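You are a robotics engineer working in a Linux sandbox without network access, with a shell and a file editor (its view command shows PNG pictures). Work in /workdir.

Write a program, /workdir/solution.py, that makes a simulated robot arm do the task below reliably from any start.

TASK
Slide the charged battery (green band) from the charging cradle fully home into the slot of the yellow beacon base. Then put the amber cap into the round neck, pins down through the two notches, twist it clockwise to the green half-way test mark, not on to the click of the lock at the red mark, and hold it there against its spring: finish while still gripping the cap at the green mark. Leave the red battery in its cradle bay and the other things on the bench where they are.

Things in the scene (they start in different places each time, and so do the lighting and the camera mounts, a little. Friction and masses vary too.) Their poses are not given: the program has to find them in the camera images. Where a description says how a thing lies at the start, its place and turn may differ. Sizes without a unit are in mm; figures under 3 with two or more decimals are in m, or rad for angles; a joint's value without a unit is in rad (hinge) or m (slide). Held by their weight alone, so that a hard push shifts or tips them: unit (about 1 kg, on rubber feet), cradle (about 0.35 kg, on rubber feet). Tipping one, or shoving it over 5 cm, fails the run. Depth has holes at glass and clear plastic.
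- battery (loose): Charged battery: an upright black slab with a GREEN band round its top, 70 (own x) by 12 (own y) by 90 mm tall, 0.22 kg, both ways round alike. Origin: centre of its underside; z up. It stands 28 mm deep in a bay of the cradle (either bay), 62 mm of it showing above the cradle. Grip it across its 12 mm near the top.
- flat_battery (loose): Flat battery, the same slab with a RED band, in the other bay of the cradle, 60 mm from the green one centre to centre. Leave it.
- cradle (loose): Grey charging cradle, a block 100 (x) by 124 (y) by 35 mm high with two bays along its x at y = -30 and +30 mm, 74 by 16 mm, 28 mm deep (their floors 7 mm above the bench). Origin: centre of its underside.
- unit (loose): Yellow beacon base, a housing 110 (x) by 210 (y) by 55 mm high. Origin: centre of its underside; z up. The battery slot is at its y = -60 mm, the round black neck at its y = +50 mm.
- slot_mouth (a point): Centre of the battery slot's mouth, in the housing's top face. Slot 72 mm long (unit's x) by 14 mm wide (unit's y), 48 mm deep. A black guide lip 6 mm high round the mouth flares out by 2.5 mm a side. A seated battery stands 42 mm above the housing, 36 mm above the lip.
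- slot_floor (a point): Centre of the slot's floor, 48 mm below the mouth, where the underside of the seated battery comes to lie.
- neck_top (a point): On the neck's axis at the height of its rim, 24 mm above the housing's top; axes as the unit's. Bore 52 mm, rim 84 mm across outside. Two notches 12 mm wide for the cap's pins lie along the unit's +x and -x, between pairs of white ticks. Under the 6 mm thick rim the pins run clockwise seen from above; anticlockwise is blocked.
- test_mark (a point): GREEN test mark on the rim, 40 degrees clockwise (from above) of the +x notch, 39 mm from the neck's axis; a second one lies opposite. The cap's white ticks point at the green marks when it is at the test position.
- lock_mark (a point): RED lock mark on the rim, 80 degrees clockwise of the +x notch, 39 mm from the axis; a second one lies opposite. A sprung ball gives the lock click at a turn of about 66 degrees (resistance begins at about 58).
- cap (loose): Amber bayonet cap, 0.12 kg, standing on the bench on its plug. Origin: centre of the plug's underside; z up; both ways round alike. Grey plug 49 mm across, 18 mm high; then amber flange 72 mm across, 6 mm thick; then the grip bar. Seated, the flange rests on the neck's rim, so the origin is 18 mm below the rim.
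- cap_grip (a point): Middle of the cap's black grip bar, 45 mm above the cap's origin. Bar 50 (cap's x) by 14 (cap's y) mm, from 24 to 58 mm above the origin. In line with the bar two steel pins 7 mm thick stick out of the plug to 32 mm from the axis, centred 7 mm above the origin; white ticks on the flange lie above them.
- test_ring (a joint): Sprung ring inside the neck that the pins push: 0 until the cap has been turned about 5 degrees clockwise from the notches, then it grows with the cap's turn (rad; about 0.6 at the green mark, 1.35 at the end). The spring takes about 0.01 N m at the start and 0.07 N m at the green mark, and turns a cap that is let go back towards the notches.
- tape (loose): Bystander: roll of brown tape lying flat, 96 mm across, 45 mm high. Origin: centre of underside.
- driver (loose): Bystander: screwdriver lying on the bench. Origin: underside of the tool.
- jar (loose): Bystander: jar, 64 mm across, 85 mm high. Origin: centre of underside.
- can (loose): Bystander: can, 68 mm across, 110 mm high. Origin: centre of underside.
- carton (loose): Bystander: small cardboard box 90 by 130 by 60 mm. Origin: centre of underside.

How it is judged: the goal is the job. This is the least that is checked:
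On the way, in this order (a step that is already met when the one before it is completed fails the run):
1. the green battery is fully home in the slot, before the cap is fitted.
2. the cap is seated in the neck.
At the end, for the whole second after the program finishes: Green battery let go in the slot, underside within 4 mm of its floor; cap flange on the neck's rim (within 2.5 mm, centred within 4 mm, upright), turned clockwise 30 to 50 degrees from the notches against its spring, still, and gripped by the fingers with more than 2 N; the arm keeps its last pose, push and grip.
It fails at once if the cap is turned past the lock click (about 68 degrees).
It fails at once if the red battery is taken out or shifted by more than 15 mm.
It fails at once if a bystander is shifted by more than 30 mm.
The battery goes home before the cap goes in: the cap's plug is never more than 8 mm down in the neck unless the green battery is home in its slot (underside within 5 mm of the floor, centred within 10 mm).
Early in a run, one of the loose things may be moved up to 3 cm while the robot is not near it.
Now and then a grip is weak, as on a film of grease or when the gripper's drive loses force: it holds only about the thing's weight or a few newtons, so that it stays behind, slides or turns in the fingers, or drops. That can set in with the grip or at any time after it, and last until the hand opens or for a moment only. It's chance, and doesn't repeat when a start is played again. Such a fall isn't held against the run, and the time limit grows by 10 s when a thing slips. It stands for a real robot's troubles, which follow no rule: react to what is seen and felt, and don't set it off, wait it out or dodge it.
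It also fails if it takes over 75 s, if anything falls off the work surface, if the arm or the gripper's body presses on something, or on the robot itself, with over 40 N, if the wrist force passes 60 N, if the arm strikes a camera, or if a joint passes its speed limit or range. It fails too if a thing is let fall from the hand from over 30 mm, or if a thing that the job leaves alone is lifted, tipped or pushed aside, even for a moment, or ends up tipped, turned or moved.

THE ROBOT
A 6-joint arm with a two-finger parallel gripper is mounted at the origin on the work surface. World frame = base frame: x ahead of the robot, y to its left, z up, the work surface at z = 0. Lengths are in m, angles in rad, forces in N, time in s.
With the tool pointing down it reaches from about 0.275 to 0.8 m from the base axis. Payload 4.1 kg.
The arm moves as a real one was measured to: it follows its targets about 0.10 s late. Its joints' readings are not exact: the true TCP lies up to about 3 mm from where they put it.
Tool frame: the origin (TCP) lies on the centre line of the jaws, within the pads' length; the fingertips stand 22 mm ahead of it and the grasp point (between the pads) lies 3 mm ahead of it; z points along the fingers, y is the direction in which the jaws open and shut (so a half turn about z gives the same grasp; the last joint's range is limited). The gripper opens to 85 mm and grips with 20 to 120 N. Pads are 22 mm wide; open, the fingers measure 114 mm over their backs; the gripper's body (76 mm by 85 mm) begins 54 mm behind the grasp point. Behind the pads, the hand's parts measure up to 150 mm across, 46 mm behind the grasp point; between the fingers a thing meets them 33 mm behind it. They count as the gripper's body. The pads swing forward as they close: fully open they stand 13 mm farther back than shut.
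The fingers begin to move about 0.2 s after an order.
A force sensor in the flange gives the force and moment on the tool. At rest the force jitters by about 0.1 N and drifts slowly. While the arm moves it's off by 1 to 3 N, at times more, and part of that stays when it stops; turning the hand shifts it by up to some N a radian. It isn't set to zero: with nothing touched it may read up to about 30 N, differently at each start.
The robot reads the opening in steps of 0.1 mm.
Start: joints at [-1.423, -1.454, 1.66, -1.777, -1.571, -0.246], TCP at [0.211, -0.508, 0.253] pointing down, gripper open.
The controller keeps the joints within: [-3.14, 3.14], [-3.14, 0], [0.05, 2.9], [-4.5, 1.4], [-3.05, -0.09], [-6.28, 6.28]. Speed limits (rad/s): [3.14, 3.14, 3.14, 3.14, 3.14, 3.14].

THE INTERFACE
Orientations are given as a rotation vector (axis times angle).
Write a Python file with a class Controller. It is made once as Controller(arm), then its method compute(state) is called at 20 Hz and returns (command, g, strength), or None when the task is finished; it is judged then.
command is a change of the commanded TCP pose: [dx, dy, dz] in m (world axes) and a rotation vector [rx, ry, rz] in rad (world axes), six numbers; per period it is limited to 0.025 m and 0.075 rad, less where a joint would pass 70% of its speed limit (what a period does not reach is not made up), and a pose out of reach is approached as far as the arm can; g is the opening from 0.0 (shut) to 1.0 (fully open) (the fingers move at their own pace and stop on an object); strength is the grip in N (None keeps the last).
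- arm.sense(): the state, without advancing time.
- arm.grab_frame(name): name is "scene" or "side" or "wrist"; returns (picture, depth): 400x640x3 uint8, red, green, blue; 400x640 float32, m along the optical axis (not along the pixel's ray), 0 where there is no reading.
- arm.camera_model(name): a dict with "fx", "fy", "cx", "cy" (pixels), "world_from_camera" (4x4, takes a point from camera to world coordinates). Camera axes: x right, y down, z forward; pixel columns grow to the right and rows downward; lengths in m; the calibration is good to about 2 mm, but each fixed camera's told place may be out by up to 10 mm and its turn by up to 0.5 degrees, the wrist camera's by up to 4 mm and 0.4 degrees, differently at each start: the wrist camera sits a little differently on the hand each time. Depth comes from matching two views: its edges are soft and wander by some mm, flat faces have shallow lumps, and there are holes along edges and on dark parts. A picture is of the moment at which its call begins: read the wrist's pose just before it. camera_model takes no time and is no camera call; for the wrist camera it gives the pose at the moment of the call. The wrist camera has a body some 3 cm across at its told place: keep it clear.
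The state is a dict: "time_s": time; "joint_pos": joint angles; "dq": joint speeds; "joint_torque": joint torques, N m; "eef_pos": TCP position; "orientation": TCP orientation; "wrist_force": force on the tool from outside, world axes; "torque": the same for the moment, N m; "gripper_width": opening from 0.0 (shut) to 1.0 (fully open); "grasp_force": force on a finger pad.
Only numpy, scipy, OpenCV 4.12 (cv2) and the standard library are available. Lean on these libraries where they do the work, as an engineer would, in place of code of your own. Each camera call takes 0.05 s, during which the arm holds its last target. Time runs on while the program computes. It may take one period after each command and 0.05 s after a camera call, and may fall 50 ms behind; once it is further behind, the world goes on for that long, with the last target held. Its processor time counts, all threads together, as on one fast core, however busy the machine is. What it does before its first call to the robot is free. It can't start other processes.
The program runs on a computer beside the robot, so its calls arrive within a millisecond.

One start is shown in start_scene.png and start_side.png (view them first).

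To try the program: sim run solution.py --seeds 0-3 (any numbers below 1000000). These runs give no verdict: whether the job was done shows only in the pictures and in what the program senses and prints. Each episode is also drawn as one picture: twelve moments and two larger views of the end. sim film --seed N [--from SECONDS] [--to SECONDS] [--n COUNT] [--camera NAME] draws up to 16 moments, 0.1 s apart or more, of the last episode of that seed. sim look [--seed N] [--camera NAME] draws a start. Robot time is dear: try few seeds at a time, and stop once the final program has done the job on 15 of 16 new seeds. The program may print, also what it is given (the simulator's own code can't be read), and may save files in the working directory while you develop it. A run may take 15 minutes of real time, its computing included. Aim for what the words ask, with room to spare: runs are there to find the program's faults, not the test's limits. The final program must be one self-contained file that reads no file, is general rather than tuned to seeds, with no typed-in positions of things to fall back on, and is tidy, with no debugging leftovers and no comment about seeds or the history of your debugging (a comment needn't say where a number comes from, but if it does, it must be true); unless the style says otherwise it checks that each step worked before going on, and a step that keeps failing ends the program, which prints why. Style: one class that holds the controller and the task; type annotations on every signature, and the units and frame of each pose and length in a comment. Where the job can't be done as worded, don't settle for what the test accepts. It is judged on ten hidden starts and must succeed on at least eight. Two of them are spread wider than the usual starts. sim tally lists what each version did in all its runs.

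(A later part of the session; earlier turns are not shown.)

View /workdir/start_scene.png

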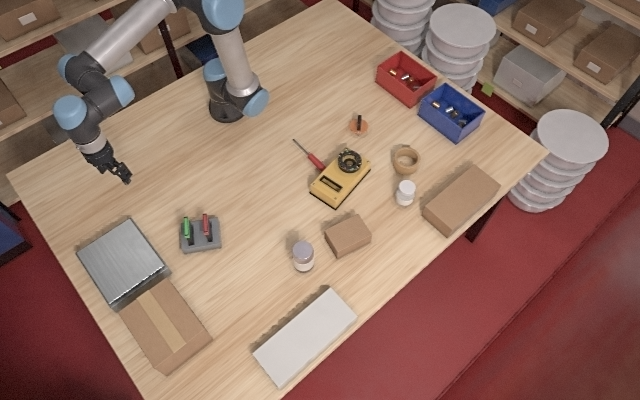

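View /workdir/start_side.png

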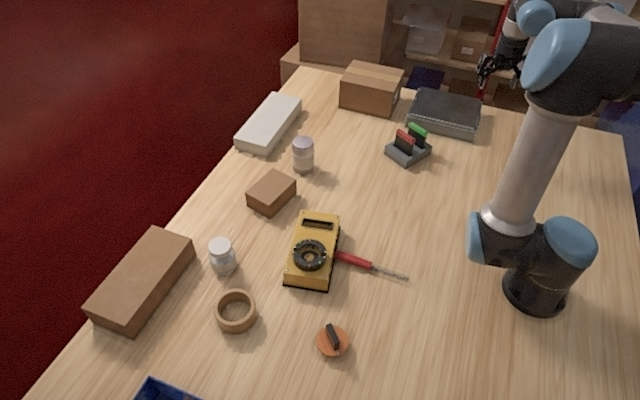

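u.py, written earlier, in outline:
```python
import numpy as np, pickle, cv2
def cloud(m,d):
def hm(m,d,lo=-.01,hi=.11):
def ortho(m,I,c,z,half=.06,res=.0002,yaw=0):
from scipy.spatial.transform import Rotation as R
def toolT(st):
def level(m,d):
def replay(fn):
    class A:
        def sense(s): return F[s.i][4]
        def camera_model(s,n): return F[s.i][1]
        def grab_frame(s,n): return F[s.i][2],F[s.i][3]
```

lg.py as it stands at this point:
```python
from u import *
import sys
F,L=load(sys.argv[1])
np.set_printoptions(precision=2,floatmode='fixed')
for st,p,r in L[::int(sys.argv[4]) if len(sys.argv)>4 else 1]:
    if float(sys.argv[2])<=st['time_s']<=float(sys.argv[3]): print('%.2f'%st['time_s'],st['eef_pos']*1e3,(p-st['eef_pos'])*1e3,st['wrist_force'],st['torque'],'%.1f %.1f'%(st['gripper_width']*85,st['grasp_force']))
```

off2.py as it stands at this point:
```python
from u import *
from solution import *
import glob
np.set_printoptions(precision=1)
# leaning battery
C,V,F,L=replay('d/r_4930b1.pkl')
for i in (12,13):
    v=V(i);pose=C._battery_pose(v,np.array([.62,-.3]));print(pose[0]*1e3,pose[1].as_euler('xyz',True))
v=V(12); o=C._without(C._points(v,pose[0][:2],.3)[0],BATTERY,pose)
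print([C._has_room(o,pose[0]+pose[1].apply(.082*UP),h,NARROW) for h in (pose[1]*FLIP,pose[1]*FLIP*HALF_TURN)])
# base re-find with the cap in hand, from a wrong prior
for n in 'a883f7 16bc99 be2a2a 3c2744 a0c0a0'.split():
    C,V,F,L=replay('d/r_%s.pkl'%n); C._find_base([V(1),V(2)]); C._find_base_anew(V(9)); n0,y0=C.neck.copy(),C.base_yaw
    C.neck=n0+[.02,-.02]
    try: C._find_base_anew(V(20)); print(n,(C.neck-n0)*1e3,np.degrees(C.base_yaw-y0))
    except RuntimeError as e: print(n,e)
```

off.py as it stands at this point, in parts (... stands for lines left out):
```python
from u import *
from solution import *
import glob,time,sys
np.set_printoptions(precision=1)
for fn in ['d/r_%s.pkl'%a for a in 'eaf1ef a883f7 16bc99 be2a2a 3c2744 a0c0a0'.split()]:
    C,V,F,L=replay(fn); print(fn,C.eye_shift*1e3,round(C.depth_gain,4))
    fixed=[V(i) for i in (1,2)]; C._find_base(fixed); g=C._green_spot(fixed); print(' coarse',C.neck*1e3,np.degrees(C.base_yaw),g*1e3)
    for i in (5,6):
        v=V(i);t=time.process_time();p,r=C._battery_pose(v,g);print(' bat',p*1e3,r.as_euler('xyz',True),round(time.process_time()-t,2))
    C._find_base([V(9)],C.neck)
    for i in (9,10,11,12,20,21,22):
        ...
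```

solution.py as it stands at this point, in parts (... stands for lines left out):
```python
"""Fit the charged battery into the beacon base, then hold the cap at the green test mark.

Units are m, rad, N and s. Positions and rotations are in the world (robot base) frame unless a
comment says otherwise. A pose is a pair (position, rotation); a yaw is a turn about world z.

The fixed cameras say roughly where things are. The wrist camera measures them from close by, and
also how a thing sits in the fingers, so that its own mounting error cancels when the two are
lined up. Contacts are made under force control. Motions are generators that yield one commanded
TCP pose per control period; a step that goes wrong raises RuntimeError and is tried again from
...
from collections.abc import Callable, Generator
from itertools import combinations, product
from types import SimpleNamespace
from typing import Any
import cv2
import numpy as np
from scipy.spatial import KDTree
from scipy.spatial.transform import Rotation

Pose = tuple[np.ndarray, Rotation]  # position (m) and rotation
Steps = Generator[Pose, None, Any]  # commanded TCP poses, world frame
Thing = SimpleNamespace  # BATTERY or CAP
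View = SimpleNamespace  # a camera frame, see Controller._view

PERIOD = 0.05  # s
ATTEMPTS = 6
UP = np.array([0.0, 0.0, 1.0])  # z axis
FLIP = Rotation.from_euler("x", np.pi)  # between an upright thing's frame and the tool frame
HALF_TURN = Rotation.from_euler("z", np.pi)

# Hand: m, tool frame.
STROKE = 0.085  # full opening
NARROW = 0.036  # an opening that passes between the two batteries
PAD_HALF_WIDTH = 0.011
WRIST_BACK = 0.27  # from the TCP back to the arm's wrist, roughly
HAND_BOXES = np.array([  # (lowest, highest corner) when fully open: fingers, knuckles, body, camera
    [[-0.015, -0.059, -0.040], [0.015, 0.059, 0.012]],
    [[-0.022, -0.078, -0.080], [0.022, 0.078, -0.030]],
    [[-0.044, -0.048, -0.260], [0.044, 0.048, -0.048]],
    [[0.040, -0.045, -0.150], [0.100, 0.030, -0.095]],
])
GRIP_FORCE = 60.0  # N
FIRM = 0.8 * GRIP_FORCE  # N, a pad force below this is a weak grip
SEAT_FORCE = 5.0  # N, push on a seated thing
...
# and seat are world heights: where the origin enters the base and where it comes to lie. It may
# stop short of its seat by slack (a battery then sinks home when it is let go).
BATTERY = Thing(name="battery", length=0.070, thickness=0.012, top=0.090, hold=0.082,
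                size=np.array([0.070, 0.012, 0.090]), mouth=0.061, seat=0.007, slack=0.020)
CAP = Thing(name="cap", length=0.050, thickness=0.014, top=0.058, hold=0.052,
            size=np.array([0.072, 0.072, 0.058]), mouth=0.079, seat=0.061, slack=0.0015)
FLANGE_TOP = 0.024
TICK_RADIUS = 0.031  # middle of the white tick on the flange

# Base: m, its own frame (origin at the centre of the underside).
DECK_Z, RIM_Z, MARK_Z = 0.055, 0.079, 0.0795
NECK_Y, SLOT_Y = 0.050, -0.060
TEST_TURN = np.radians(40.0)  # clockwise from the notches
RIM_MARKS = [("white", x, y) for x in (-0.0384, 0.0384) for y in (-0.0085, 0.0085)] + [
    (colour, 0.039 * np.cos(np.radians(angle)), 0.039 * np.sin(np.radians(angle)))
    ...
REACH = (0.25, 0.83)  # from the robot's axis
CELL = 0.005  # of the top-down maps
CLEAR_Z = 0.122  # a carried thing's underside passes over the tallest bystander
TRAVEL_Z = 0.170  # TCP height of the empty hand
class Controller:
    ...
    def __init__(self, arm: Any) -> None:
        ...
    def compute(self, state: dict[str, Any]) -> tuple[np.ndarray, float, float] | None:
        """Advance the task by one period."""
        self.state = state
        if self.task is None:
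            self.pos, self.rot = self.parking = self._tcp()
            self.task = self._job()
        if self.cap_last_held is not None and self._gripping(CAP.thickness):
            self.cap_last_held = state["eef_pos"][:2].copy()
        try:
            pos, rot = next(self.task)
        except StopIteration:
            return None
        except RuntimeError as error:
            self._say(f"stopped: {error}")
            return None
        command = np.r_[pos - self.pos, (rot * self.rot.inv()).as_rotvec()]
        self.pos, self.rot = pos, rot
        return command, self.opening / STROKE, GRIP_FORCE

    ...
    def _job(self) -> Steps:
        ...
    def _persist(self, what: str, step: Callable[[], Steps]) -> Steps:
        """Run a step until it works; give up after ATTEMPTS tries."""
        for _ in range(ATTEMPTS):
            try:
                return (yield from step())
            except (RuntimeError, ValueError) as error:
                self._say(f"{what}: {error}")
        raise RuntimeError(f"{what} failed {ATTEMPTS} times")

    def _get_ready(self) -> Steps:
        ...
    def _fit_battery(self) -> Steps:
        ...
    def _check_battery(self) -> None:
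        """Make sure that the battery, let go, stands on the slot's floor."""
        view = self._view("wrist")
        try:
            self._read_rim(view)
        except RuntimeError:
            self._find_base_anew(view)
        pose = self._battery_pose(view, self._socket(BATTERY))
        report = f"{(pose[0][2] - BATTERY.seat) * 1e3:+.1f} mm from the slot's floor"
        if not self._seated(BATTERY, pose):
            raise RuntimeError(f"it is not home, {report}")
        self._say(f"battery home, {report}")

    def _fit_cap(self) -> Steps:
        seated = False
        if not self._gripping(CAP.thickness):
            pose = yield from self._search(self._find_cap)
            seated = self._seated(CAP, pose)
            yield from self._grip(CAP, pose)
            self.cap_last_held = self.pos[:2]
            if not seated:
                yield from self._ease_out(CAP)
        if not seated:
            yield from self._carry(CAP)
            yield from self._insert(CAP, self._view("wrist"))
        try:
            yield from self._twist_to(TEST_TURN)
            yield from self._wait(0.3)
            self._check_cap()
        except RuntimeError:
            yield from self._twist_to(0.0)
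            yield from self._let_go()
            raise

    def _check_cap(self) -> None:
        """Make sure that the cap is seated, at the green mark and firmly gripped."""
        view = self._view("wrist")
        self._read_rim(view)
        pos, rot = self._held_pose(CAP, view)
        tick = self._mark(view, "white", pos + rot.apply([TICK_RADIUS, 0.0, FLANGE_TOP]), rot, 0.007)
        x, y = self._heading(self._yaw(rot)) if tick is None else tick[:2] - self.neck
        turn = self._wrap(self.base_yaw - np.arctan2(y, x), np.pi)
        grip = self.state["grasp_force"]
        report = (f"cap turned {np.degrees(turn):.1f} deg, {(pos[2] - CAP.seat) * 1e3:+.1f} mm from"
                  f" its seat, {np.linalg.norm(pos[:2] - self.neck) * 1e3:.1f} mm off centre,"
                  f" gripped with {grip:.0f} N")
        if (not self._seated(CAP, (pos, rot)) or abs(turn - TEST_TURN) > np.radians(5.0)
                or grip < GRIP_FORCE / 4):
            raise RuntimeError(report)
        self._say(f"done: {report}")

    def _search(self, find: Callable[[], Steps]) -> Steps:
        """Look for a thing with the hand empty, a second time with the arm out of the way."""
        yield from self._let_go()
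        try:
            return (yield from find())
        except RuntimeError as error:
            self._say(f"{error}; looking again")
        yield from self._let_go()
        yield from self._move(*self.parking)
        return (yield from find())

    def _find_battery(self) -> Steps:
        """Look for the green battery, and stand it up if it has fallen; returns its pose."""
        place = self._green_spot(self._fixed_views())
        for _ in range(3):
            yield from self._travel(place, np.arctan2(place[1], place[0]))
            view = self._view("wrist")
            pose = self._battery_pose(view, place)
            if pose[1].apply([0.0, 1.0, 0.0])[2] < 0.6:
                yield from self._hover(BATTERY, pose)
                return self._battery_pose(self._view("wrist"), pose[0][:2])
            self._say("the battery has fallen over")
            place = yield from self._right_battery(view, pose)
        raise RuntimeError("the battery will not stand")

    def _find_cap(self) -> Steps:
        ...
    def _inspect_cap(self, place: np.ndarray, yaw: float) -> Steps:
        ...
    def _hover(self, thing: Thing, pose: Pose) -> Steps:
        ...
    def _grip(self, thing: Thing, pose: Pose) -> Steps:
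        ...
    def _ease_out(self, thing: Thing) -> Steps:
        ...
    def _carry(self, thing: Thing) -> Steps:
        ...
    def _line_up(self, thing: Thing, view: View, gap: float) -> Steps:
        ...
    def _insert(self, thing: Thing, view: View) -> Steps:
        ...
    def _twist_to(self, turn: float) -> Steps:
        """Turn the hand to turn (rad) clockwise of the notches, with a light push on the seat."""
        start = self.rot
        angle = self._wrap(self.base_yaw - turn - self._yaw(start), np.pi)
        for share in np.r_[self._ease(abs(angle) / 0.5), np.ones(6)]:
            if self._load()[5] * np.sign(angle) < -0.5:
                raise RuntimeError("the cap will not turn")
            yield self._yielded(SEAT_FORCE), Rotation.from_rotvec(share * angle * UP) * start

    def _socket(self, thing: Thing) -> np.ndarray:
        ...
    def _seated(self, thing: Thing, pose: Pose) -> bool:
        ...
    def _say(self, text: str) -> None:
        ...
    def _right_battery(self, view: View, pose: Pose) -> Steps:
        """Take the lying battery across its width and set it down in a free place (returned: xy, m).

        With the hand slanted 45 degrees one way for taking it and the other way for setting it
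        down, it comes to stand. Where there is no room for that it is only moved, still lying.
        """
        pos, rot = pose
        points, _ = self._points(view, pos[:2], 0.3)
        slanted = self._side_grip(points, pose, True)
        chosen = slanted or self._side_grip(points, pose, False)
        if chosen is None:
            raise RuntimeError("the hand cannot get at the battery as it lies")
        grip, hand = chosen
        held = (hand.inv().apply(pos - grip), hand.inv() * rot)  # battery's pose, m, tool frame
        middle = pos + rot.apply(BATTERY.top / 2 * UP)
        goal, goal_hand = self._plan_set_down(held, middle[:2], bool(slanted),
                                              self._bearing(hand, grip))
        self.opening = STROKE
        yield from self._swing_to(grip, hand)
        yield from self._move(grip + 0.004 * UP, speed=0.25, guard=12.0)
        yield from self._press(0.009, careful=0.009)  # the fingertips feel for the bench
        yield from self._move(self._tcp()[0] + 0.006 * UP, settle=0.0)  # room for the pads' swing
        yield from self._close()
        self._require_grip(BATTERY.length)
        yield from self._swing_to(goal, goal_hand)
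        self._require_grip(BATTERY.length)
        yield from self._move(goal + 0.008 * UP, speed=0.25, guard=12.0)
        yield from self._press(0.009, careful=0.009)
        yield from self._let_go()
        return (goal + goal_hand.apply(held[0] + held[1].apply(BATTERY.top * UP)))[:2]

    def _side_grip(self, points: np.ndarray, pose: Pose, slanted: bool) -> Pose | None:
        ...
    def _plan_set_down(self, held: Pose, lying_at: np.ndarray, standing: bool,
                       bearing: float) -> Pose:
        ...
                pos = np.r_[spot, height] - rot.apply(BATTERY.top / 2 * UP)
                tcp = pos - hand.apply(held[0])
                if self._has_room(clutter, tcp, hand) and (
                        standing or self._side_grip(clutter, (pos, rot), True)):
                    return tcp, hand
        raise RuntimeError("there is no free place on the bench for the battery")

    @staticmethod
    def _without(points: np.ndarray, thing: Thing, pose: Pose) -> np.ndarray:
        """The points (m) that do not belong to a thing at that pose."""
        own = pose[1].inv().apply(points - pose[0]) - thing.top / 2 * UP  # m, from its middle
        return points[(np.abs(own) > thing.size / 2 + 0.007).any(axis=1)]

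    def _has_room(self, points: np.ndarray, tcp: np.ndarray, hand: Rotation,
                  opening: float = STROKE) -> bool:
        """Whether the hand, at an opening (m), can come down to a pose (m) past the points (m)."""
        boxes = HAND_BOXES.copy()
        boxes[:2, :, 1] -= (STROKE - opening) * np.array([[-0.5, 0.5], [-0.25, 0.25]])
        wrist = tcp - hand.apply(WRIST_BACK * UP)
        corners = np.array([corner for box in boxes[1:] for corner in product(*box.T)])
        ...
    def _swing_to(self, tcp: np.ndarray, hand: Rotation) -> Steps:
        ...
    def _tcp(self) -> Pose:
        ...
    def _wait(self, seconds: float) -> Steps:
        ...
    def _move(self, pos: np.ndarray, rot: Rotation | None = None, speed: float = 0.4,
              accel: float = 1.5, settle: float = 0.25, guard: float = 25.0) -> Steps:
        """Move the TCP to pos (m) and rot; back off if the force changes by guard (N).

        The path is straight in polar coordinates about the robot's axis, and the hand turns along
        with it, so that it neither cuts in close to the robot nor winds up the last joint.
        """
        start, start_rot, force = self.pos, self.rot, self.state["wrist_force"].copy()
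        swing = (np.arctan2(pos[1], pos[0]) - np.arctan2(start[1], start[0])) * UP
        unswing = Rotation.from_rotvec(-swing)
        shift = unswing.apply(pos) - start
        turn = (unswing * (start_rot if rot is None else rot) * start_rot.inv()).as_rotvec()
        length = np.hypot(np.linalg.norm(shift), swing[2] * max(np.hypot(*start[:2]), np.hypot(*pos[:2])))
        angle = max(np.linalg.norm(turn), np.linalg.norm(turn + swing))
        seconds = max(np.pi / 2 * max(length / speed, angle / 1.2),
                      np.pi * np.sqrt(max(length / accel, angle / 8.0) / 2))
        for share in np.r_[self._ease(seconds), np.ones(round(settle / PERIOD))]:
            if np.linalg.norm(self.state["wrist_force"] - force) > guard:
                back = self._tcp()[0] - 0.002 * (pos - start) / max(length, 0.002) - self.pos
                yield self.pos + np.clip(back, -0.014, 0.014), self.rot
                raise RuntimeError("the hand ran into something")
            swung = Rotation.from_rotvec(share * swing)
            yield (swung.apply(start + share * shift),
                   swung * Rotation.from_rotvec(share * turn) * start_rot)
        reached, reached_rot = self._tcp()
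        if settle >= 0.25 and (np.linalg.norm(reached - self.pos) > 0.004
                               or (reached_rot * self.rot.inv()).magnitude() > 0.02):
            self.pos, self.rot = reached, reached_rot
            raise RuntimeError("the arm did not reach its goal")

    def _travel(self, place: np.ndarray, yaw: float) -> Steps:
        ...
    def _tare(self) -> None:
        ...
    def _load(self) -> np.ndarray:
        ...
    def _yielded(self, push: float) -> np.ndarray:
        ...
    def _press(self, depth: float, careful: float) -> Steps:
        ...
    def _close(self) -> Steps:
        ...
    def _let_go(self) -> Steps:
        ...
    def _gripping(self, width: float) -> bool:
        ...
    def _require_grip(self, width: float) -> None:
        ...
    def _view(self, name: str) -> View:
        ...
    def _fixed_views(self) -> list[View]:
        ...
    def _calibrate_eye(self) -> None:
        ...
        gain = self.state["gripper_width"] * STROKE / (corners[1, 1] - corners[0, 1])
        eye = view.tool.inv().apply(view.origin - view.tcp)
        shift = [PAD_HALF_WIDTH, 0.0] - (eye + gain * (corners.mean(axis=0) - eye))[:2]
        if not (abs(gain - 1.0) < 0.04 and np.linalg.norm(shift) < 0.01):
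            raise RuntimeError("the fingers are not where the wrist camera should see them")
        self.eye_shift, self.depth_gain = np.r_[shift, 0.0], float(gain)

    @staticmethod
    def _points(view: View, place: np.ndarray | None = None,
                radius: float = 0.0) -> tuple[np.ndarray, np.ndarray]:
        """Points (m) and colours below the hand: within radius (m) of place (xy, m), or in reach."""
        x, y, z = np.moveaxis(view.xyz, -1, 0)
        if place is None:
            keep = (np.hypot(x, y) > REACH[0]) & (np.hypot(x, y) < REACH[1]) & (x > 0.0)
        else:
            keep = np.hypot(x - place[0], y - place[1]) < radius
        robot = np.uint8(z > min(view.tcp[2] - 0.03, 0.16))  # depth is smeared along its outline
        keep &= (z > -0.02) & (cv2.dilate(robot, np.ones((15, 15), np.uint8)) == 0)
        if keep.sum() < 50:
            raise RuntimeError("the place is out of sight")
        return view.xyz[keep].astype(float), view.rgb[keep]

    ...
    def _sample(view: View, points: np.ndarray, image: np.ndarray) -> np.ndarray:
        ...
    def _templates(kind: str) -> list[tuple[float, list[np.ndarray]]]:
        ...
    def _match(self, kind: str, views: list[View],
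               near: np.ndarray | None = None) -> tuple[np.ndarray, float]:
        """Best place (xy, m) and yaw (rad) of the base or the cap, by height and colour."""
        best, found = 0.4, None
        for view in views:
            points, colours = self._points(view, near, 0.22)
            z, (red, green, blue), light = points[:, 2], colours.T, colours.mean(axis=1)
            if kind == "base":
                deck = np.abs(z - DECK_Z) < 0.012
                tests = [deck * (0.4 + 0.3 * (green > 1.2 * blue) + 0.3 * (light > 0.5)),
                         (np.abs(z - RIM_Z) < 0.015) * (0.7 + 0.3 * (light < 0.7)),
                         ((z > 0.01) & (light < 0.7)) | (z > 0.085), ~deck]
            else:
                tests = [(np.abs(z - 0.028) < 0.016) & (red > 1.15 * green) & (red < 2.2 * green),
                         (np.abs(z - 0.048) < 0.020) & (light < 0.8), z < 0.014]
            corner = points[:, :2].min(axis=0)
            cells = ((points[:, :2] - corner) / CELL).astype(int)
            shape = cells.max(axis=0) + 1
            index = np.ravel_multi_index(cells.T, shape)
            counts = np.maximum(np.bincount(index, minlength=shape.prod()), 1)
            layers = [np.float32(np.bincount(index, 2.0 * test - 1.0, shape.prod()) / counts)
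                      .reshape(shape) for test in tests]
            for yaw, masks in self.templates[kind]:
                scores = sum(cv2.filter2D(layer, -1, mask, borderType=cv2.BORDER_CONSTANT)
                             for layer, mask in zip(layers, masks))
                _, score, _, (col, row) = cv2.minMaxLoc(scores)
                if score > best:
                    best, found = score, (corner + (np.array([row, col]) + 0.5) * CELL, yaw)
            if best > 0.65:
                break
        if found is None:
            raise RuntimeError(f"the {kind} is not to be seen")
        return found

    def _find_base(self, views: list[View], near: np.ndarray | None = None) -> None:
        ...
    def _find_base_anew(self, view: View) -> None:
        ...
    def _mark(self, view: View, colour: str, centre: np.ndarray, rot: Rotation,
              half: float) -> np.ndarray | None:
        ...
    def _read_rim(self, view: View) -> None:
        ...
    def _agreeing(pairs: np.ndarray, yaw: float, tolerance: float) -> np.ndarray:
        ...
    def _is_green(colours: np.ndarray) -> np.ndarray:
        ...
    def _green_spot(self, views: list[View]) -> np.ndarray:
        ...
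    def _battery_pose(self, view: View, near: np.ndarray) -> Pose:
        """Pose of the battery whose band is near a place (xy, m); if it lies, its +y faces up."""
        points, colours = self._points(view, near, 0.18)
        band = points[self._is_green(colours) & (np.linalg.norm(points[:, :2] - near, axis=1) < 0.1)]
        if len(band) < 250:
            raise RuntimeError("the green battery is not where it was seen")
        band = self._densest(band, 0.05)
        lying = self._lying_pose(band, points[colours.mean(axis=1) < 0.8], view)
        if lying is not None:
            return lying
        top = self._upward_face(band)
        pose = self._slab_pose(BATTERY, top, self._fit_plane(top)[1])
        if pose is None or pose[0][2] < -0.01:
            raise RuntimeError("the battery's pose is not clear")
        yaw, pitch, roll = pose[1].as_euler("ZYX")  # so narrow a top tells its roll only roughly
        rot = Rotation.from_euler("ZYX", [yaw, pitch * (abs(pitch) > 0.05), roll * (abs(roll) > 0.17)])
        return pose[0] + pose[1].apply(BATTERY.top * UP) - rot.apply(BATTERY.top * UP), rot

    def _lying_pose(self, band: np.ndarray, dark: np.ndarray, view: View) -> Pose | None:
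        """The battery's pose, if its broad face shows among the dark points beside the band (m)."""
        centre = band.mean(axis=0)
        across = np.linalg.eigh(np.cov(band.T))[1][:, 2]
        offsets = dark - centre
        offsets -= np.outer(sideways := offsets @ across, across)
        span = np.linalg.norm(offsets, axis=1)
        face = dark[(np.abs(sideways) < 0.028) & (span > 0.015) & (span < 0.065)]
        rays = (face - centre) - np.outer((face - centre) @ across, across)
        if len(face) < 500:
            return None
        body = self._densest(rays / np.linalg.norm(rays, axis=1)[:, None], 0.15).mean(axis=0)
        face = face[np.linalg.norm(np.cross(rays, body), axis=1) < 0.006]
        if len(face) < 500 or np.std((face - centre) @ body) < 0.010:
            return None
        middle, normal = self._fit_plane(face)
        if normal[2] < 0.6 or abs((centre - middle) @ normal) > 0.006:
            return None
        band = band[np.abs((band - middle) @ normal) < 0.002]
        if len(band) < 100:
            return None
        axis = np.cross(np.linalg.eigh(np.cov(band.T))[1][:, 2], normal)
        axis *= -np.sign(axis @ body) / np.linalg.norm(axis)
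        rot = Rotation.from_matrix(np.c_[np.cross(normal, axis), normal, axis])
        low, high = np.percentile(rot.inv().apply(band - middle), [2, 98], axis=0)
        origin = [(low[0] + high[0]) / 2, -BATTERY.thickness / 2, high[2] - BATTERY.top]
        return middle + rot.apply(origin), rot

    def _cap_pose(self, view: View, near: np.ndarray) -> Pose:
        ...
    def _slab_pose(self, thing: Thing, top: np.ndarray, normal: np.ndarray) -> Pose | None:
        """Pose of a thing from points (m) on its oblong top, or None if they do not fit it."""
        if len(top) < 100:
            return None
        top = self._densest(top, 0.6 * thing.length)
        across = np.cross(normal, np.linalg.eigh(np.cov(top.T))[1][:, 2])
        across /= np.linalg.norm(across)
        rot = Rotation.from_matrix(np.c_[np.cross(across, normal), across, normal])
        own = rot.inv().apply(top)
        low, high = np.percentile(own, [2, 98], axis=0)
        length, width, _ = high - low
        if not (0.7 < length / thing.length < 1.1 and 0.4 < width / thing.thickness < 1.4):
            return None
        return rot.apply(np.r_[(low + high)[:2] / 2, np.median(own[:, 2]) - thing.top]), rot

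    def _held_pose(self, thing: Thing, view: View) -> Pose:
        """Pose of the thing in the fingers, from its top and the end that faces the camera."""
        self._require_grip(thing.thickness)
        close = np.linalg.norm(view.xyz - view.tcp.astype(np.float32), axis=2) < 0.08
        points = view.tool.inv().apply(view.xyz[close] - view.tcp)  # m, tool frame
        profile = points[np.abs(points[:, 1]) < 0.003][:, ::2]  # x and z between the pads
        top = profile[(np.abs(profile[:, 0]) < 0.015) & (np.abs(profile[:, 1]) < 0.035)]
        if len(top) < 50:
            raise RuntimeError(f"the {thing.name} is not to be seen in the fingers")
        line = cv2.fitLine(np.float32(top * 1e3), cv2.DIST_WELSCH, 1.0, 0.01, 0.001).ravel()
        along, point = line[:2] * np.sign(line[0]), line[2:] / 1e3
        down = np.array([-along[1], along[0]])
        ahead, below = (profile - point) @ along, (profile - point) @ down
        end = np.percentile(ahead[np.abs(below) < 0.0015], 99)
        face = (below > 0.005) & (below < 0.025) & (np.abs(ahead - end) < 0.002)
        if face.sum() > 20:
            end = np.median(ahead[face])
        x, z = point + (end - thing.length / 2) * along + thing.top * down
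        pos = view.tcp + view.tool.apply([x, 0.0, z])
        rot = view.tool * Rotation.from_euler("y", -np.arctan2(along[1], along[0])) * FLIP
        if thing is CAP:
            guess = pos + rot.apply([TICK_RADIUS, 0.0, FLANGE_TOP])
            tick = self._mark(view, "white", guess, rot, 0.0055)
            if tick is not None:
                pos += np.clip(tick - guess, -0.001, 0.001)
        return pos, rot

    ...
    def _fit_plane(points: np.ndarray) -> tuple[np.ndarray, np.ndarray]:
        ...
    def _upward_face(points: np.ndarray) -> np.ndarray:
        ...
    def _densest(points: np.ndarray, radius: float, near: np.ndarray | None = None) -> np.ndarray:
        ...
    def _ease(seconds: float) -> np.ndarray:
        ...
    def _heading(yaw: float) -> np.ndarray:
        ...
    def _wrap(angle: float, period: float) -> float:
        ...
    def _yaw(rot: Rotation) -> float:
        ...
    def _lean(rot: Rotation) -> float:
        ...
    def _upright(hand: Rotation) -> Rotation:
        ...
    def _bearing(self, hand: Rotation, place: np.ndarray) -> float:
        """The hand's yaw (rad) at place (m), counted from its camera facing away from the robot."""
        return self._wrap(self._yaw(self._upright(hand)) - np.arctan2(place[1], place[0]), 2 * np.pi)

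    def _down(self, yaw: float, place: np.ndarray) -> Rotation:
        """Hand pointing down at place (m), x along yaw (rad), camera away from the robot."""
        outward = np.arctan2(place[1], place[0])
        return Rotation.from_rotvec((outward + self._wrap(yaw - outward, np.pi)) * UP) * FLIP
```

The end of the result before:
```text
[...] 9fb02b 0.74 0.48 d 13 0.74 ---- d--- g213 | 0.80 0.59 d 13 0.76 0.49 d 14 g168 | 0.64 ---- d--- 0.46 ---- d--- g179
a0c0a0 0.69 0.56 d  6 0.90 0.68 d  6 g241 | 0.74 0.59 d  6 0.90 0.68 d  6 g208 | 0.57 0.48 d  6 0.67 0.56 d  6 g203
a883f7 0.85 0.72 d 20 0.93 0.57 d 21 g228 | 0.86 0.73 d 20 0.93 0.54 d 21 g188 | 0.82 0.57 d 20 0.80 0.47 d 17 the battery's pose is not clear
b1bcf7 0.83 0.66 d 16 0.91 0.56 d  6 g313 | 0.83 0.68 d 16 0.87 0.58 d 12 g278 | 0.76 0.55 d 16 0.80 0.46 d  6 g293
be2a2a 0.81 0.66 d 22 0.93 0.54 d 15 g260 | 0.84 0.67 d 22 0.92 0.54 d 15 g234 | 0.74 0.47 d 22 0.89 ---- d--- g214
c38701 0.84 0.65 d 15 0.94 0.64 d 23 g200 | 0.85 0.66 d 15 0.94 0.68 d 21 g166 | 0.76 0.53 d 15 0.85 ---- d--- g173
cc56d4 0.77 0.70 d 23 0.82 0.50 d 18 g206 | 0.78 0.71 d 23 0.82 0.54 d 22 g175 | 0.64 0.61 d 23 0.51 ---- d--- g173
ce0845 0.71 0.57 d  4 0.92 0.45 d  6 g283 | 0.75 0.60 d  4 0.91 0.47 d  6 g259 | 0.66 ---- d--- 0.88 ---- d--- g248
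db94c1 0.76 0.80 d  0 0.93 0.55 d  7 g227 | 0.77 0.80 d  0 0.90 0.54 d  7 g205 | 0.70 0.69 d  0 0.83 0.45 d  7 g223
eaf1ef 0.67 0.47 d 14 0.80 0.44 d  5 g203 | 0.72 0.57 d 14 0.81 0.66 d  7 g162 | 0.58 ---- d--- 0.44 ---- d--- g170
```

```bash
cd /workdir; python3 - <<'E'
s=open('solution.py').read()
def rep(a,b,n=1):
    global s
    assert s.count(a)>=1,a
    s=s.replace(a,b)
rep("""        pose = self._slab_pose(BATTERY, top, self._fit_plane(top)[1])
""","""        centre, normal = self._fit_plane(top)
        off_line = np.linalg.norm(np.cross(points - centre, self._long_axis(top)), axis=1)
        top = points[(np.abs((points - centre) @ normal) < 0.0015) & (off_line < 0.009)
                     & (np.linalg.norm(points - centre, axis=1) < 0.06)]
        pose = self._slab_pose(BATTERY, top, normal)
""")
rep("np.linalg.eigh(np.cov(band.T))[1][:, 2]","self._long_axis(band)")
rep("np.linalg.eigh(np.cov(top.T))[1][:, 2]","self._long_axis(top)")
rep('''    @staticmethod
    def _upward_face(''','''    @staticmethod
    def _long_axis(points: np.ndarray) -> np.ndarray:
        """The direction in which points (m) spread most."""
        return np.linalg.eigh(np.cov(points.T))[1][:, 2]

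    @staticmethod
    def _upward_face(''')
rep("best, found = 0.4, None","best, found = 0.3, None")
rep("ATTEMPTS = 6\n","ATTEMPTS = 6\nTROUBLE = (RuntimeError, ValueError)  # a failed check, or too few points for a fit\n")
rep("except (RuntimeError, ValueError) as error:","except TROUBLE as error:")
rep("""        except RuntimeError:
            yield from self._twist_to(0.0)""","""        except TROUBLE:
            yield from self._twist_to(0.0)""")
rep("""        except RuntimeError as error:
            self._say(f"{error}; looking""","""        except TROUBLE as error:
            self._say(f"{error}; looking""")
rep("if self._load()[5] * np.sign(angle) < -0.5:","if angle < 0.0 and self._load()[5] > 0.5:")
rep("""        tick = self._mark(view, "white", pos + rot.apply([TICK_RADIUS, 0.0, FLANGE_TOP]), rot, 0.007)
""","""        tick = self._mark(view, "white", pos + rot.apply(TICK), rot, 0.007)
""")
rep("rot.apply([TICK_RADIUS, 0.0, FLANGE_TOP])","rot.apply(TICK)")
rep("TICK_RADIUS = 0.031  # middle of the white tick on the flange","TICK = np.array([0.031, 0.0, FLANGE_TOP])  # middle of the white tick on the flange")
rep("Take the lying battery across its width and set it down in a free place (returned: xy, m).","Take the lying battery across its width and set it down; returns where (xy, m).")
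rep("""        length = np.hypot(np.linalg.norm(shift), swing[2] * max(np.hypot(*start[:2]), np.hypot(*pos[:2])))
""","""        radius = max(np.hypot(*start[:2]), np.hypot(*pos[:2]))
        length = np.hypot(np.linalg.norm(shift), swing[2] * radius)
""")
rep("Points (m) and colours below the hand: within radius (m) of place (xy, m), or in reach.","Points (m) and colours below the hand: within radius (m) of place (m), or in reach.")
rep("""        band = points[self._is_green(colours) & (np.linalg.norm(points[:, :2] - near, axis=1) < 0.1)]
""","""        close = np.linalg.norm(points[:, :2] - near, axis=1) < 0.1
        band = points[self._is_green(colours) & close]
""")
rep("""        rot = Rotation.from_euler("ZYX", [yaw, pitch * (abs(pitch) > 0.05), roll * (abs(roll) > 0.17)])
""","""        pitch, roll = pitch if abs(pitch) > 0.05 else 0.0, roll if abs(roll) > 0.17 else 0.0
        rot = Rotation.from_euler("ZYX", [yaw, pitch, roll])
""")
rep("""        return self._wrap(self._yaw(self._upright(hand)) - np.arctan2(place[1], place[0]), 2 * np.pi)
""","""        outward = np.arctan2(place[1], place[0])
        return self._wrap(self._yaw(self._upright(hand)) - outward, 2 * np.pi)
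""")
rep("""        offsets = dark - centre
        offsets -= np.outer(sideways := offsets @ across, across)
        span = np.linalg.norm(offsets, axis=1)
        face = dark[(np.abs(sideways) < 0.028) & (span > 0.015) & (span < 0.065)]
        rays = (face - centre) - np.outer((face - centre) @ across, across)
""","""        sideways = (dark - centre) @ across
        rays = dark - centre - np.outer(sideways, across)  # m, from the band's long axis
        span = np.linalg.norm(rays, axis=1)
        beside = (np.abs(sideways) < 0.028) & (span > 0.015) & (span < 0.065)
        face, rays = dark[beside], rays[beside]
""")
rep("points[colours.mean(axis=1) < 0.8], view)","points[colours.mean(axis=1) < 0.8])")
rep("dark: np.ndarray, view: View)","dark: np.ndarray)")
rep("""            if pose[1].apply([0.0, 1.0, 0.0])[2] < 0.6:
""","""            if pose[1].apply([0.0, 1.0, 0.0])[2] < 0.6:  # its broad face is not up
""")
rep("""Units are m, rad, N and s. Positions""","""Units are m, rad, N and s. Positions""")
open('solution.py','w').write(s)
from u import *
from solution import *
np.set_printoptions(precision=1)
for fn,ids,c in (('d/r_db94c1.pkl',(12,15),(.63,-.3)),('d/r_3a3533.pkl',(12,23),(.53,-.16)),('d/r_4930b1.pkl',(12,13),(.62,-.3)),('d/r_77d9d9.pkl',(12,),(.58,-.16)),('d/r_b1bcf7.pkl',(12,),(.68,-.03))):
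    C,V,F,L=replay(fn)
    for i in ids:
        try: p,r=C._battery_pose(V(i),np.array(c)); print(fn,i,p*1e3,r.as_euler('ZYX',True))
        except RuntimeError as e: print(fn,i,e)
for n in '410f2c 9a48aa a883f7'.split():
    C,V,F,L=replay('d/r_%s.pkl'%n); g=C._green_spot([V(1),V(2)])
    for i in (5,6):
        a=C._battery_pose(V(i),g)[0]; f=F[i]; F[i]=(f[0],f[1],np.clip(((f[2]/255.)**.8*(.93,1,1.1)*.92+.08)*255,0,255).astype('u1'),f[3],f[4])
        try: print(n,(C._battery_pose(V(i),g)[0]-a)*1e3)
        except RuntimeError as e: print(n,e)
E
awk 'length>100{print FNR": "length}' solution.py; python3 off.py | grep -E "bat|seated|done"; python3 -m pyflakes solution.py 2>&1 | head
```

```text
d/r_db94c1.pkl 12 [ 593.8 -296.9   34.4] [168.4 -49.    0. ]
d/r_db94c1.pkl 15 [ 593.8 -297.3   34.2] [168.5 -48.9   0. ]
d/r_3a3533.pkl 12 [ 465.5 -157.4   50.7] [179.4 -48.7   0. ]
d/r_3a3533.pkl 23 [ 462.7 -152.2   52.3] [177.  -51.2   0. ]
d/r_4930b1.pkl 12 [ 602.1 -297.6   22.1] [167.8 -25.5   0. ]
d/r_4930b1.pkl 13 [ 602.8 -297.5   21.9] [168.6 -25.7   0. ]
d/r_77d9d9.pkl 12 [ 517.2 -206.8    6.2] [118.6  -0.1  90.2]
d/r_b1bcf7.pkl 12 [ 651.5 -107.2    6. ] [165.4  -0.1  89.9]
410f2c [ 0.2 -0.  -0. ]
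410f2c [-0.2 -0.1 -0. ]
9a48aa [-0. -0.  0.]
9a48aa [ 0.1 -0.   0. ]
a883f7 [-0.1  0.1 -0. ]
a883f7 [0.1 0.1 0. ]
 bat [ 498.2 -284.8    7.8] [   0.     0.  -171.4] 0.08
 bat [ 498.6 -283.6    7.8] [   0.     0.  -171.5] 0.14
 bat [ 388.4 -414.5    7.4] [   0.     0.  -178.5] 0.06
 bat [ 387.8 -413.7    7.5] [   0.     0.  -179.6] 0.16
 seated [563.9 -34.9   7.6] [562.2 -34.7]
[ 27.0 s] done: cap turned 40.1 deg, +0.2 mm from its seat, 0.1 mm off centre, gripped with 60 N
 bat [ 521.  -447.1    7.2] [  0.    0.  172.4] 0.08
 bat [ 521.1 -446.8    7.2] [  0.    0.  172.8] 0.19
 seated [590.7  10.4   7.2] [589.5  10.2]
[ 29.1 s] done: cap turned 39.5 deg, -0.4 mm from its seat, 0.8 mm off centre, gripped with 61 N
 bat [ 494.6 -245.7    7.4] [  0.    0.  177.5] 0.08
 bat [ 494.8 -245.3    7.4] [  0.    0.  177.9] 0.15
 seated [584.7  81.6   7.4] [583.9  81.7]
[ 27.7 s] done: cap turned 39.7 deg, -0.1 mm from its seat, 0.4 mm off centre, gripped with 61 N
 bat [ 598.  -209.3    7.4] [   0.    0. -165.] 0.09
 bat [ 597.3 -208.6    7.3] [   0.     0.  -165.2] 0.19
 seated [511.2 -27.5   7.3] [509.4 -28.3]
[ 26.3 s] done: cap turned 40.2 deg, -0.0 mm from its seat, 0.3 mm off centre, gripped with 60 N
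 bat [ 515.1 -361.8    7.6] [  0.    0.  154.7] 0.06
 bat [ 515.6 -361.5    7.5] [  0.    0.  154.3] 0.14
 seated [481.6 -93.8   7.6] [480.4 -93. ]
[ 27.2 s] done: cap turned 38.2 deg, -0.0 mm from its seat, 1.1 mm off centre, gripped with 61 N
```

```bash
cd /workdir; sim run solution.py --seeds 100-103 && sim run solution.py --seeds 104-107
```

```text
seed 100: ran (30.06 s, 1.06 s of it while the program computed)
  peaks (forces smoothed over 0.04 s; joint_speed as a share of its limit): {'wrist_N': 8.06, 'joint_speed': 0.38}
  printed:
    [ 15.3 s] battery home, +0.1 mm from the slot's floor
    [ 28.7 s] done: cap turned 40.1 deg, -0.4 mm from its seat, 0.1 mm off centre, gripped with 61 N
seed 101: ran (82.56 s, 1.91 s of it while the program computed)
  peaks (forces smoothed over 0.04 s; joint_speed as a share of its limit): {'wrist_N': 34.55, 'joint_speed': 0.34}
  printed:
    [ 13.5 s] battery home, +0.6 mm from the slot's floor
    [ 30.5 s] fitting the cap: the cap will not turn
    [ 40.7 s] fitting the cap: the cap will not turn
    [ 50.9 s] fitting the cap: the cap will not turn
    [ 61.0 s] fitting the cap: the cap will not turn
    [ 71.1 s] fitting the cap: the cap will not turn
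    [ 81.3 s] fitting the cap: the cap will not turn
    [ 81.3 s] stopped: fitting the cap failed 6 times
seed 102: ran (41.46 s, 1.86 s of it while the program computed)
  peaks (forces smoothed over 0.04 s; joint_speed as a share of its limit): {'wrist_N': 7.85, 'joint_speed': 0.38}
  printed:
    [  8.2 s] fitting the battery: the grip on the battery is weak
    [ 21.4 s] battery home, +0.7 mm from the slot's floor
    [ 28.1 s] fitting the cap: the grip on the cap is weak
    [ 40.1 s] done: cap turned 39.9 deg, +0.4 mm from its seat, 0.4 mm off centre, gripped with 61 N
seed 103: ran (31.14 s, 1.04 s of it while the program computed)
  peaks (forces smoothed over 0.04 s; joint_speed as a share of its limit): {'wrist_N': 15.67, 'joint_speed': 0.36}
  printed:
    [ 14.3 s] battery home, +0.2 mm from the slot's floor
    [ 29.8 s] done: cap turned 40.2 deg, -0.3 mm from its seat, 0.2 mm off centre, gripped with 60 N
seed 100 drawn, picture: /workdir/pics/film_28_100.png
seed 101 drawn, picture: /workdir/pics/film_28_101.png
seed 102 drawn, picture: /workdir/pics/film_28_102.png
seed 103 drawn, picture: /workdir/pics/film_28_103.png
4 run
seed 104: ran (33.27 s, 1.02 s of it while the program computed)
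  peaks (forces smoothed over 0.04 s; joint_speed as a share of its limit): {'wrist_N': 8.29, 'joint_speed': 0.35}
  printed:
    [  6.9 s] fitting the battery: the grip on the battery is weak
    [ 20.0 s] battery home, +0.4 mm from the slot's floor
    [ 31.9 s] done: cap turned 39.1 deg, -0.2 mm from its seat, 0.6 mm off centre, gripped with 61 N
seed 105: ran (27.79 s, 1.04 s of it while the program computed)
  peaks (forces smoothed over 0.04 s; joint_speed as a share of its limit): {'wrist_N': 9.24, 'joint_speed': 0.33}
  printed:
    [ 14.1 s] battery home, +0.6 mm from the slot's floor
    [ 26.4 s] done: cap turned 39.7 deg, +0.4 mm from its seat, 0.2 mm off centre, gripped with 60 N
seed 106: ran (29.03 s, 1.03 s of it while the program computed)
  peaks (forces smoothed over 0.04 s; joint_speed as a share of its limit): {'wrist_N': 8.81, 'joint_speed': 0.24}
  printed:
    [ 14.5 s] battery home, +0.5 mm from the slot's floor
    [ 27.7 s] done: cap turned 39.3 deg, -0.1 mm from its seat, 0.4 mm off centre, gripped with 60 N
seed 107: ran (34.66 s, 1.16 s of it while the program computed)
  peaks (forces smoothed over 0.04 s; joint_speed as a share of its limit): {'wrist_N': 12.32, 'joint_speed': 0.36}
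  printed:
    [ 14.5 s] battery home, +0.7 mm from the slot's floor
    [ 21.4 s] fitting the cap: the grip on the cap is weak
    [ 33.3 s] done: cap turned 39.9 deg, +0.4 mm from its seat, 0.1 mm off centre, gripped with 61 N
seed 104 drawn, picture: /workdir/pics/film_32_104.png
seed 105 drawn, picture: /workdir/pics/film_32_105.png
seed 106 drawn, picture: /workdir/pics/film_32_106.png
seed 107 drawn, picture: /workdir/pics/film_32_107.png
4 run
```

View /workdir/pics/film_28_101.png

```bash
cd /workdir; sed 's/^ATTEMPTS = 6/ATTEMPTS = 1/' solution.py | cat - rec.py > dev.py; sim run dev.py --seeds 101; f=$(ls -t d/*.pkl | head -1); python3 lg.py $f 21 31 3; python3 - $f <<'E'
from u import *
from solution import *
import sys
C,V,F,L=replay(sys.argv[1]); print([(i,f[0],round(f[4]['time_s'],1)) for i,f in enumerate(F)])
E
```

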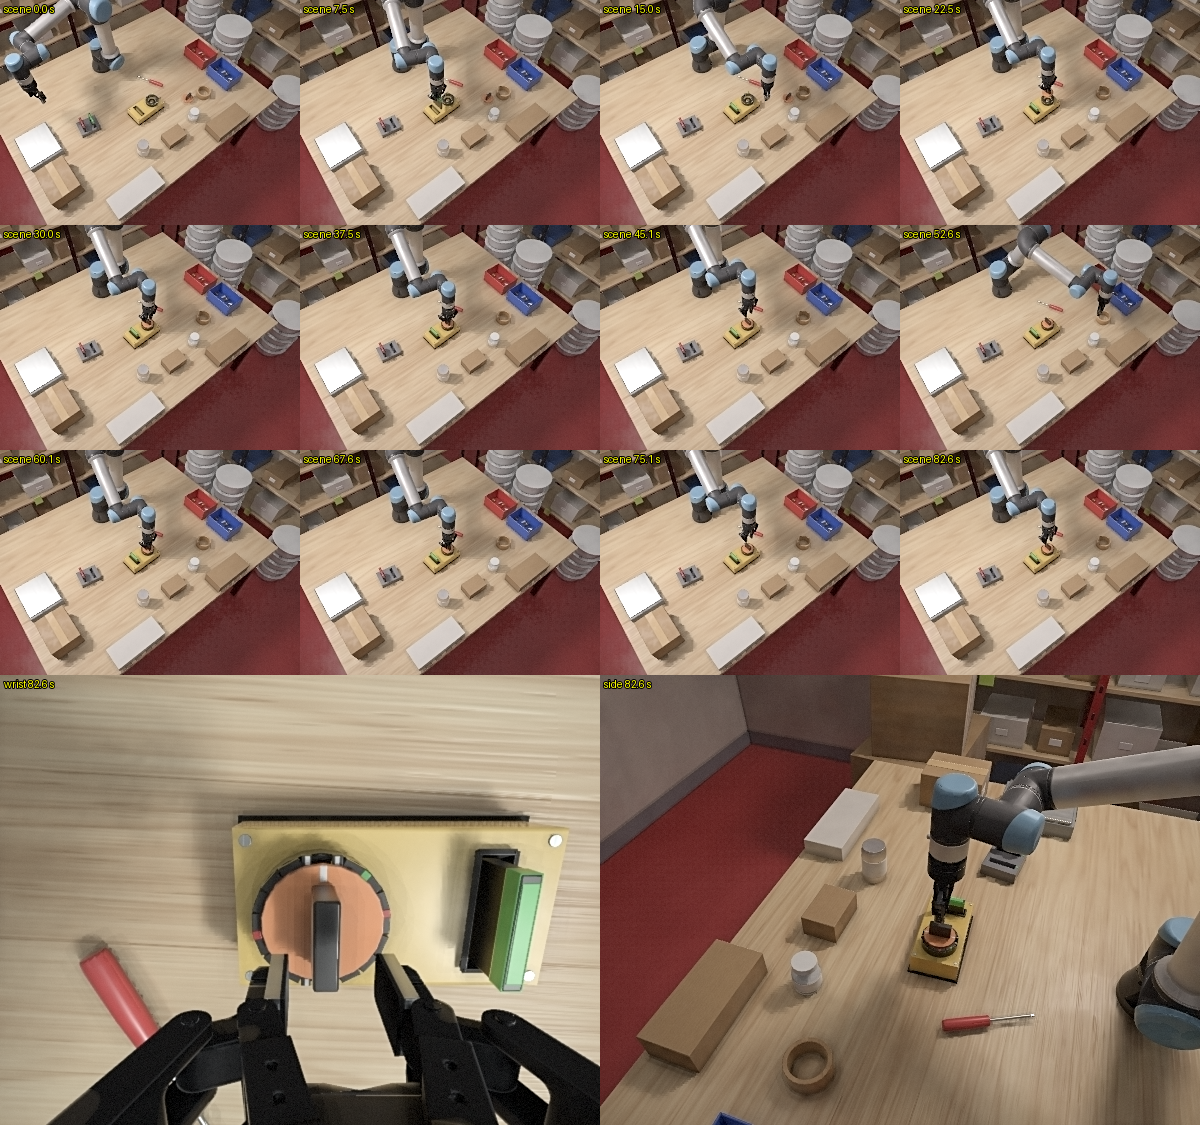

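```text
seed 101: ran (31.68 s, 0.73 s of it while the program computed)
  peaks (forces smoothed over 0.04 s; joint_speed as a share of its limit): {'wrist_N': 12.1, 'joint_speed': 0.34}
  printed:
    d/r_517808.pkl
    [ 13.6 s] battery home, +0.6 mm from the slot's floor
    [ 30.4 s] fitting the cap: the cap will not turn
    [ 30.4 s] stopped: fitting the cap failed 1 times
seed 101 drawn, picture: /workdir/pics/film_33_101.png
1 run
21.13 [579.93 196.49 173.88] [-11.21 -24.13   0.12] [  7.14 -18.37  -4.97] [ 0.25  0.19 -0.80] 13.1 60.0
21.28 [568.04 171.02 173.90] [-12.58 -23.83   0.10] [  5.65 -17.16  -3.89] [ 0.23  0.18 -0.81] 13.1 60.0
21.43 [554.78 145.97 173.94] [-13.42 -22.46   0.06] [  5.60 -17.94  -5.14] [ 0.24  0.21 -0.85] 13.1 60.0
21.58 [540.67 122.44 173.93] [-13.50 -20.22   0.07] [  4.28 -17.02  -4.73] [ 0.23  0.21 -0.81] 13.1 60.0
21.73 [526.54 101.36 173.93] [-12.80 -17.36   0.07] [  3.72 -14.89  -4.39] [ 0.24  0.22 -0.76] 13.1 60.0
21.88 [513.22  83.33 173.94] [-11.31 -14.07   0.06] [  3.54 -15.30  -2.78] [ 0.26  0.19 -0.73] 13.1 60.0
22.03 [501.51  68.83 173.93] [ -9.06 -10.54   0.07] [  4.15 -16.33  -2.83] [ 0.27  0.22 -0.69] 13.1 60.0
22.18 [492.24  58.06 173.93] [-6.24 -6.90  0.07] [  3.19 -15.00  -3.72] [ 0.26  0.22 -0.61] 13.1 60.0
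22.33 [485.97  51.17 173.92] [-3.00 -3.25  0.08] [  3.70 -15.15  -4.07] [ 0.26  0.23 -0.58] 13.1 60.0
22.48 [483.13  48.12 173.93] [-0.36 -0.42  0.07] [  3.11 -14.45  -3.73] [ 0.28  0.20 -0.55] 13.1 60.0
22.63 [482.75  47.71 173.93] [ 0.02 -0.00  0.07] [  3.62 -14.19  -3.15] [ 0.29  0.16 -0.56] 13.8 11.6
22.83 [482.83  47.73 173.16] [ 0.50  0.19 -9.98] [  3.59 -13.66  -2.57] [ 0.29  0.18 -0.55] 12.9 64.1
22.98 [483.52  47.95 161.81] [  0.65   0.28 -14.26] [  4.05 -15.01  -2.69] [ 0.30  0.17 -0.60] 12.9 64.1
23.13 [483.91  48.23 148.22] [ 0.33  0.03 -2.05] [  3.97 -15.02  -5.16] [ 0.31  0.17 -0.58] 12.9 64.2
23.28 [484.13  48.26 146.10] [ 0.11 -0.00  0.07] [  3.17 -14.38  -4.37] [ 0.32  0.16 -0.60] 12.9 64.2
23.48 [484.27  48.31 145.47] [ 0.46  0.35 -6.15] [  3.21 -14.45  -3.23] [ 0.31  0.18 -0.58] 12.9 64.2
23.63 [484.61  48.64 139.63] [ 0.21  0.09 -1.49] [  3.53 -14.67  -4.23] [ 0.31  0.12 -0.60] 12.9 64.2
23.78 [484.72  48.73 138.05] [0.10 0.00 0.09] [  3.19 -14.06  -3.56] [ 0.29  0.12 -0.58] 12.9 64.2
23.93 [484.79  48.75 137.78] [ 0.03 -0.02 -1.44] [  3.09 -14.26  -3.17] [ 0.30  0.13 -0.58] 12.9 64.2
24.08 [484.75  48.74 136.14] [ 0.07 -0.00 -1.60] [  3.29 -14.97  -3.36] [ 0.30  0.13 -0.59] 12.9 64.2
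24.23 [484.76  48.75 134.35] [ 0.06 -0.02 -1.61] [  3.26 -14.36  -3.11] [ 0.27  0.10 -0.59] 12.9 64.2
24.38 [484.75  48.73 132.54] [ 0.07 -0.00 -1.60] [  3.47 -14.35  -3.49] [ 0.30  0.15 -0.57] 12.9 64.2
24.53 [484.77  48.75 130.75] [ 0.05 -0.02 -1.61] [  3.35 -14.43  -3.52] [ 0.29  0.12 -0.57] 12.9 64.2
24.68 [484.78  48.74 128.98] [ 0.04 -0.01 -1.64] [  3.74 -14.56  -3.63] [ 0.29  0.14 -0.59] 12.9 64.2
24.83 [484.75  48.73 127.15] [ 0.07  0.00 -1.61] [  3.32 -14.07  -3.75] [ 0.29  0.13 -0.56] 12.9 64.2
24.98 [484.75  48.72 125.35] [ 0.07  0.01 -1.61] [  3.22 -14.24  -3.32] [ 0.27  0.11 -0.57] 12.9 64.2
25.13 [484.76  48.74 123.55] [ 0.06 -0.01 -2.76] [  3.42 -14.31  -3.58] [ 0.32  0.13 -0.58] 12.9 64.2
25.28 [484.73  48.76 120.96] [ 0.09 -0.03 -1.22] [  3.46 -15.03  -3.62] [ 0.28  0.12 -0.61] 12.9 64.2
25.43 [484.77  48.74 119.61] [ 0.05 -0.01 -0.92] [  4.02 -14.90  -3.48] [ 0.30  0.14 -0.59] 12.9 64.2
25.58 [484.75  48.75 118.54] [ 0.07 -0.02 -0.90] [  4.09 -14.81  -3.59] [ 0.29  0.13 -0.58] 12.9 64.2
25.73 [484.76  48.74 117.50] [ 0.06 -0.01 -0.91] [  3.44 -14.67  -3.43] [ 0.29  0.12 -0.59] 12.9 64.2
25.88 [484.76  48.74 116.45] [ 0.06 -0.01 -0.91] [  3.63 -14.73  -2.96] [ 0.31  0.12 -0.58] 12.9 64.2
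26.03 [485.02  48.71 115.78] [-0.20  0.02 -0.52] [  2.08 -14.40   6.69] [ 0.45  0.67 -0.54] 12.9 65.9
26.18 [485.12  48.70 115.81] [-0.31  0.03 -0.36] [  2.21 -14.47   5.46] [ 0.44  0.52 -0.56] 12.9 65.7
26.33 [485.11  48.69 115.86] [-0.30  0.04 -0.34] [  3.74 -14.59   2.61] [ 0.39  0.14 -0.56] 12.9 65.5
26.53 [485.08  48.70 115.85] [-0.27  0.03 -0.31] [  3.96 -14.27   2.44] [ 0.42  0.11 -0.56] 12.9 65.3
26.68 [485.05  48.72 115.86] [-0.24  0.01 -0.30] [  3.35 -13.67   1.99] [ 0.53  0.27 -0.52] 12.9 65.3
26.83 [485.03  48.75 115.87] [-0.22 -0.02 -0.27] [  2.75 -13.41   2.31] [ 0.58  0.30 -0.47] 12.9 65.3
26.98 [485.00  48.72 115.89] [-0.19  0.01 -0.26] [  2.29 -14.48   2.37] [ 0.35  0.29 -0.40] 12.9 65.2
27.13 [484.99  48.66 115.90] [-0.18  0.07 -0.25] [  2.31 -13.20   1.61] [ 0.23  0.31 -0.33] 12.9 65.2
27.28 [484.98  48.63 115.91] [-0.17  0.10 -0.24] [  3.43 -13.76   2.20] [ 0.12  0.39 -0.22] 12.9 65.2
27.43 [484.96  48.59 115.93] [-0.15  0.14 -0.26] [  2.60 -13.19   0.91] [ 0.08  0.51 -0.13] 12.9 65.2
27.58 [484.94  48.57 115.91] [-0.13  0.16 -0.24] [  2.29 -12.83   2.06] [-0.01  0.56 -0.05] 12.9 65.2
27.73 [484.95  48.57 115.94] [-0.14  0.16 -0.25] [  2.47 -13.70   2.22] [-0.00  0.50 -0.07] 12.9 65.2
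27.88 [485.00  48.54 115.93] [-0.19  0.19 -0.27] [  4.18 -13.84   0.61] [-0.11  0.14 -0.15] 12.9 65.1
28.03 [485.03  48.54 115.92] [-0.22  0.19 -0.28] [  4.47 -14.49   1.06] [-0.06  0.06 -0.22] 12.9 65.1
28.18 [485.07  48.57 115.92] [-0.26  0.16 -0.31] [  3.71 -13.76   0.81] [ 0.02 -0.05 -0.30] 12.9 65.1
28.33 [485.10  48.59 115.90] [-0.28  0.14 -0.32] [  5.01 -14.74   1.33] [ 0.13 -0.09 -0.38] 12.9 65.1
28.48 [485.12  48.64 115.90] [-0.31  0.10 -0.33] [  4.27 -13.52   0.25] [ 0.22 -0.10 -0.47] 12.9 65.1
28.63 [485.11  48.66 115.88] [-0.28  0.07 -0.35] [  5.30 -14.89   0.84] [ 0.31 -0.13 -0.56] 12.9 65.1
28.78 [485.14  48.69 115.86] [-0.32  0.04 -0.35] [  3.41 -14.95   1.12] [ 0.37 -0.14 -0.61] 12.9 65.1
28.93 [485.14  48.68 115.85] [-0.31  0.05 -0.33] [  4.26 -15.27   2.01] [ 0.37 -0.14 -0.63] 12.9 65.1
29.08 [485.14  48.68 115.85] [-0.31  0.05 -0.33] [  3.91 -15.04   1.45] [ 0.37 -0.14 -0.65] 12.9 65.1
29.23 [485.17  48.66 115.87] [-0.35  0.06 -0.36] [  3.79 -15.34   1.73] [ 0.35 -0.14 -0.65] 12.9 65.1
29.38 [485.15  48.67 115.87] [-0.33  0.06 -0.36] [  3.87 -15.20   1.61] [ 0.37 -0.15 -0.68] 12.9 65.1
29.53 [484.82  48.73 115.49] [ 0.00 -0.01  0.02] [  2.41 -14.87  -2.26] [ 0.30  0.14 -0.60] 33.5 0.0
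29.68 [484.81  48.73 115.48] [ 0.01 -0.00  1.68] [  2.69 -14.66  -2.75] [ 0.30  0.13 -0.63] 36.0 0.0
29.83 [484.59  48.75 119.01] [ 0.24 -0.03 19.01] [  3.73 -14.46  -5.24] [ 0.32  0.19 -0.58] 36.0 0.0
29.98 [484.81  48.71 139.72] [ 0.02  0.01 23.91] [  2.83 -14.56  -3.99] [ 0.31  0.15 -0.60] 36.0 0.0
30.13 [485.10  48.69 163.22] [-0.27  0.04  6.78] [  4.42 -14.12  -1.21] [ 0.31  0.19 -0.56] 36.0 0.0
30.28 [484.97  48.71 169.78] [-0.14  0.02  0.22] [  3.16 -14.24  -2.90] [ 0.28  0.18 -0.56] 36.0 0.0
[(0, 'wrist', 0.1), (1, 'side', 0.1), (2, 'scene', 0.1), (3, 'side', 0.6), (4, 'scene', 0.7), (5, 'wrist', 2.1), (6, 'wrist', 3.2), (7, 'wrist', 4.6), (8, 'wrist', 5.0), (9, 'wrist', 5.9), (10, 'wrist', 7.4), (11, 'wrist', 8.3), (12, 'wrist', 12.2), (13, 'wrist', 13.6), (14, 'side', 13.6), (15, 'scene', 13.7), (16, 'wrist', 16.5), (17, 'wrist', 17.3), (18, 'wrist', 18.8), (19, 'wrist', 19.2), (20, 'wrist', 20.1), (21, 'wrist', 22.7), (22, 'wrist', 23.3), (23, 'wrist', 26.4)]
```

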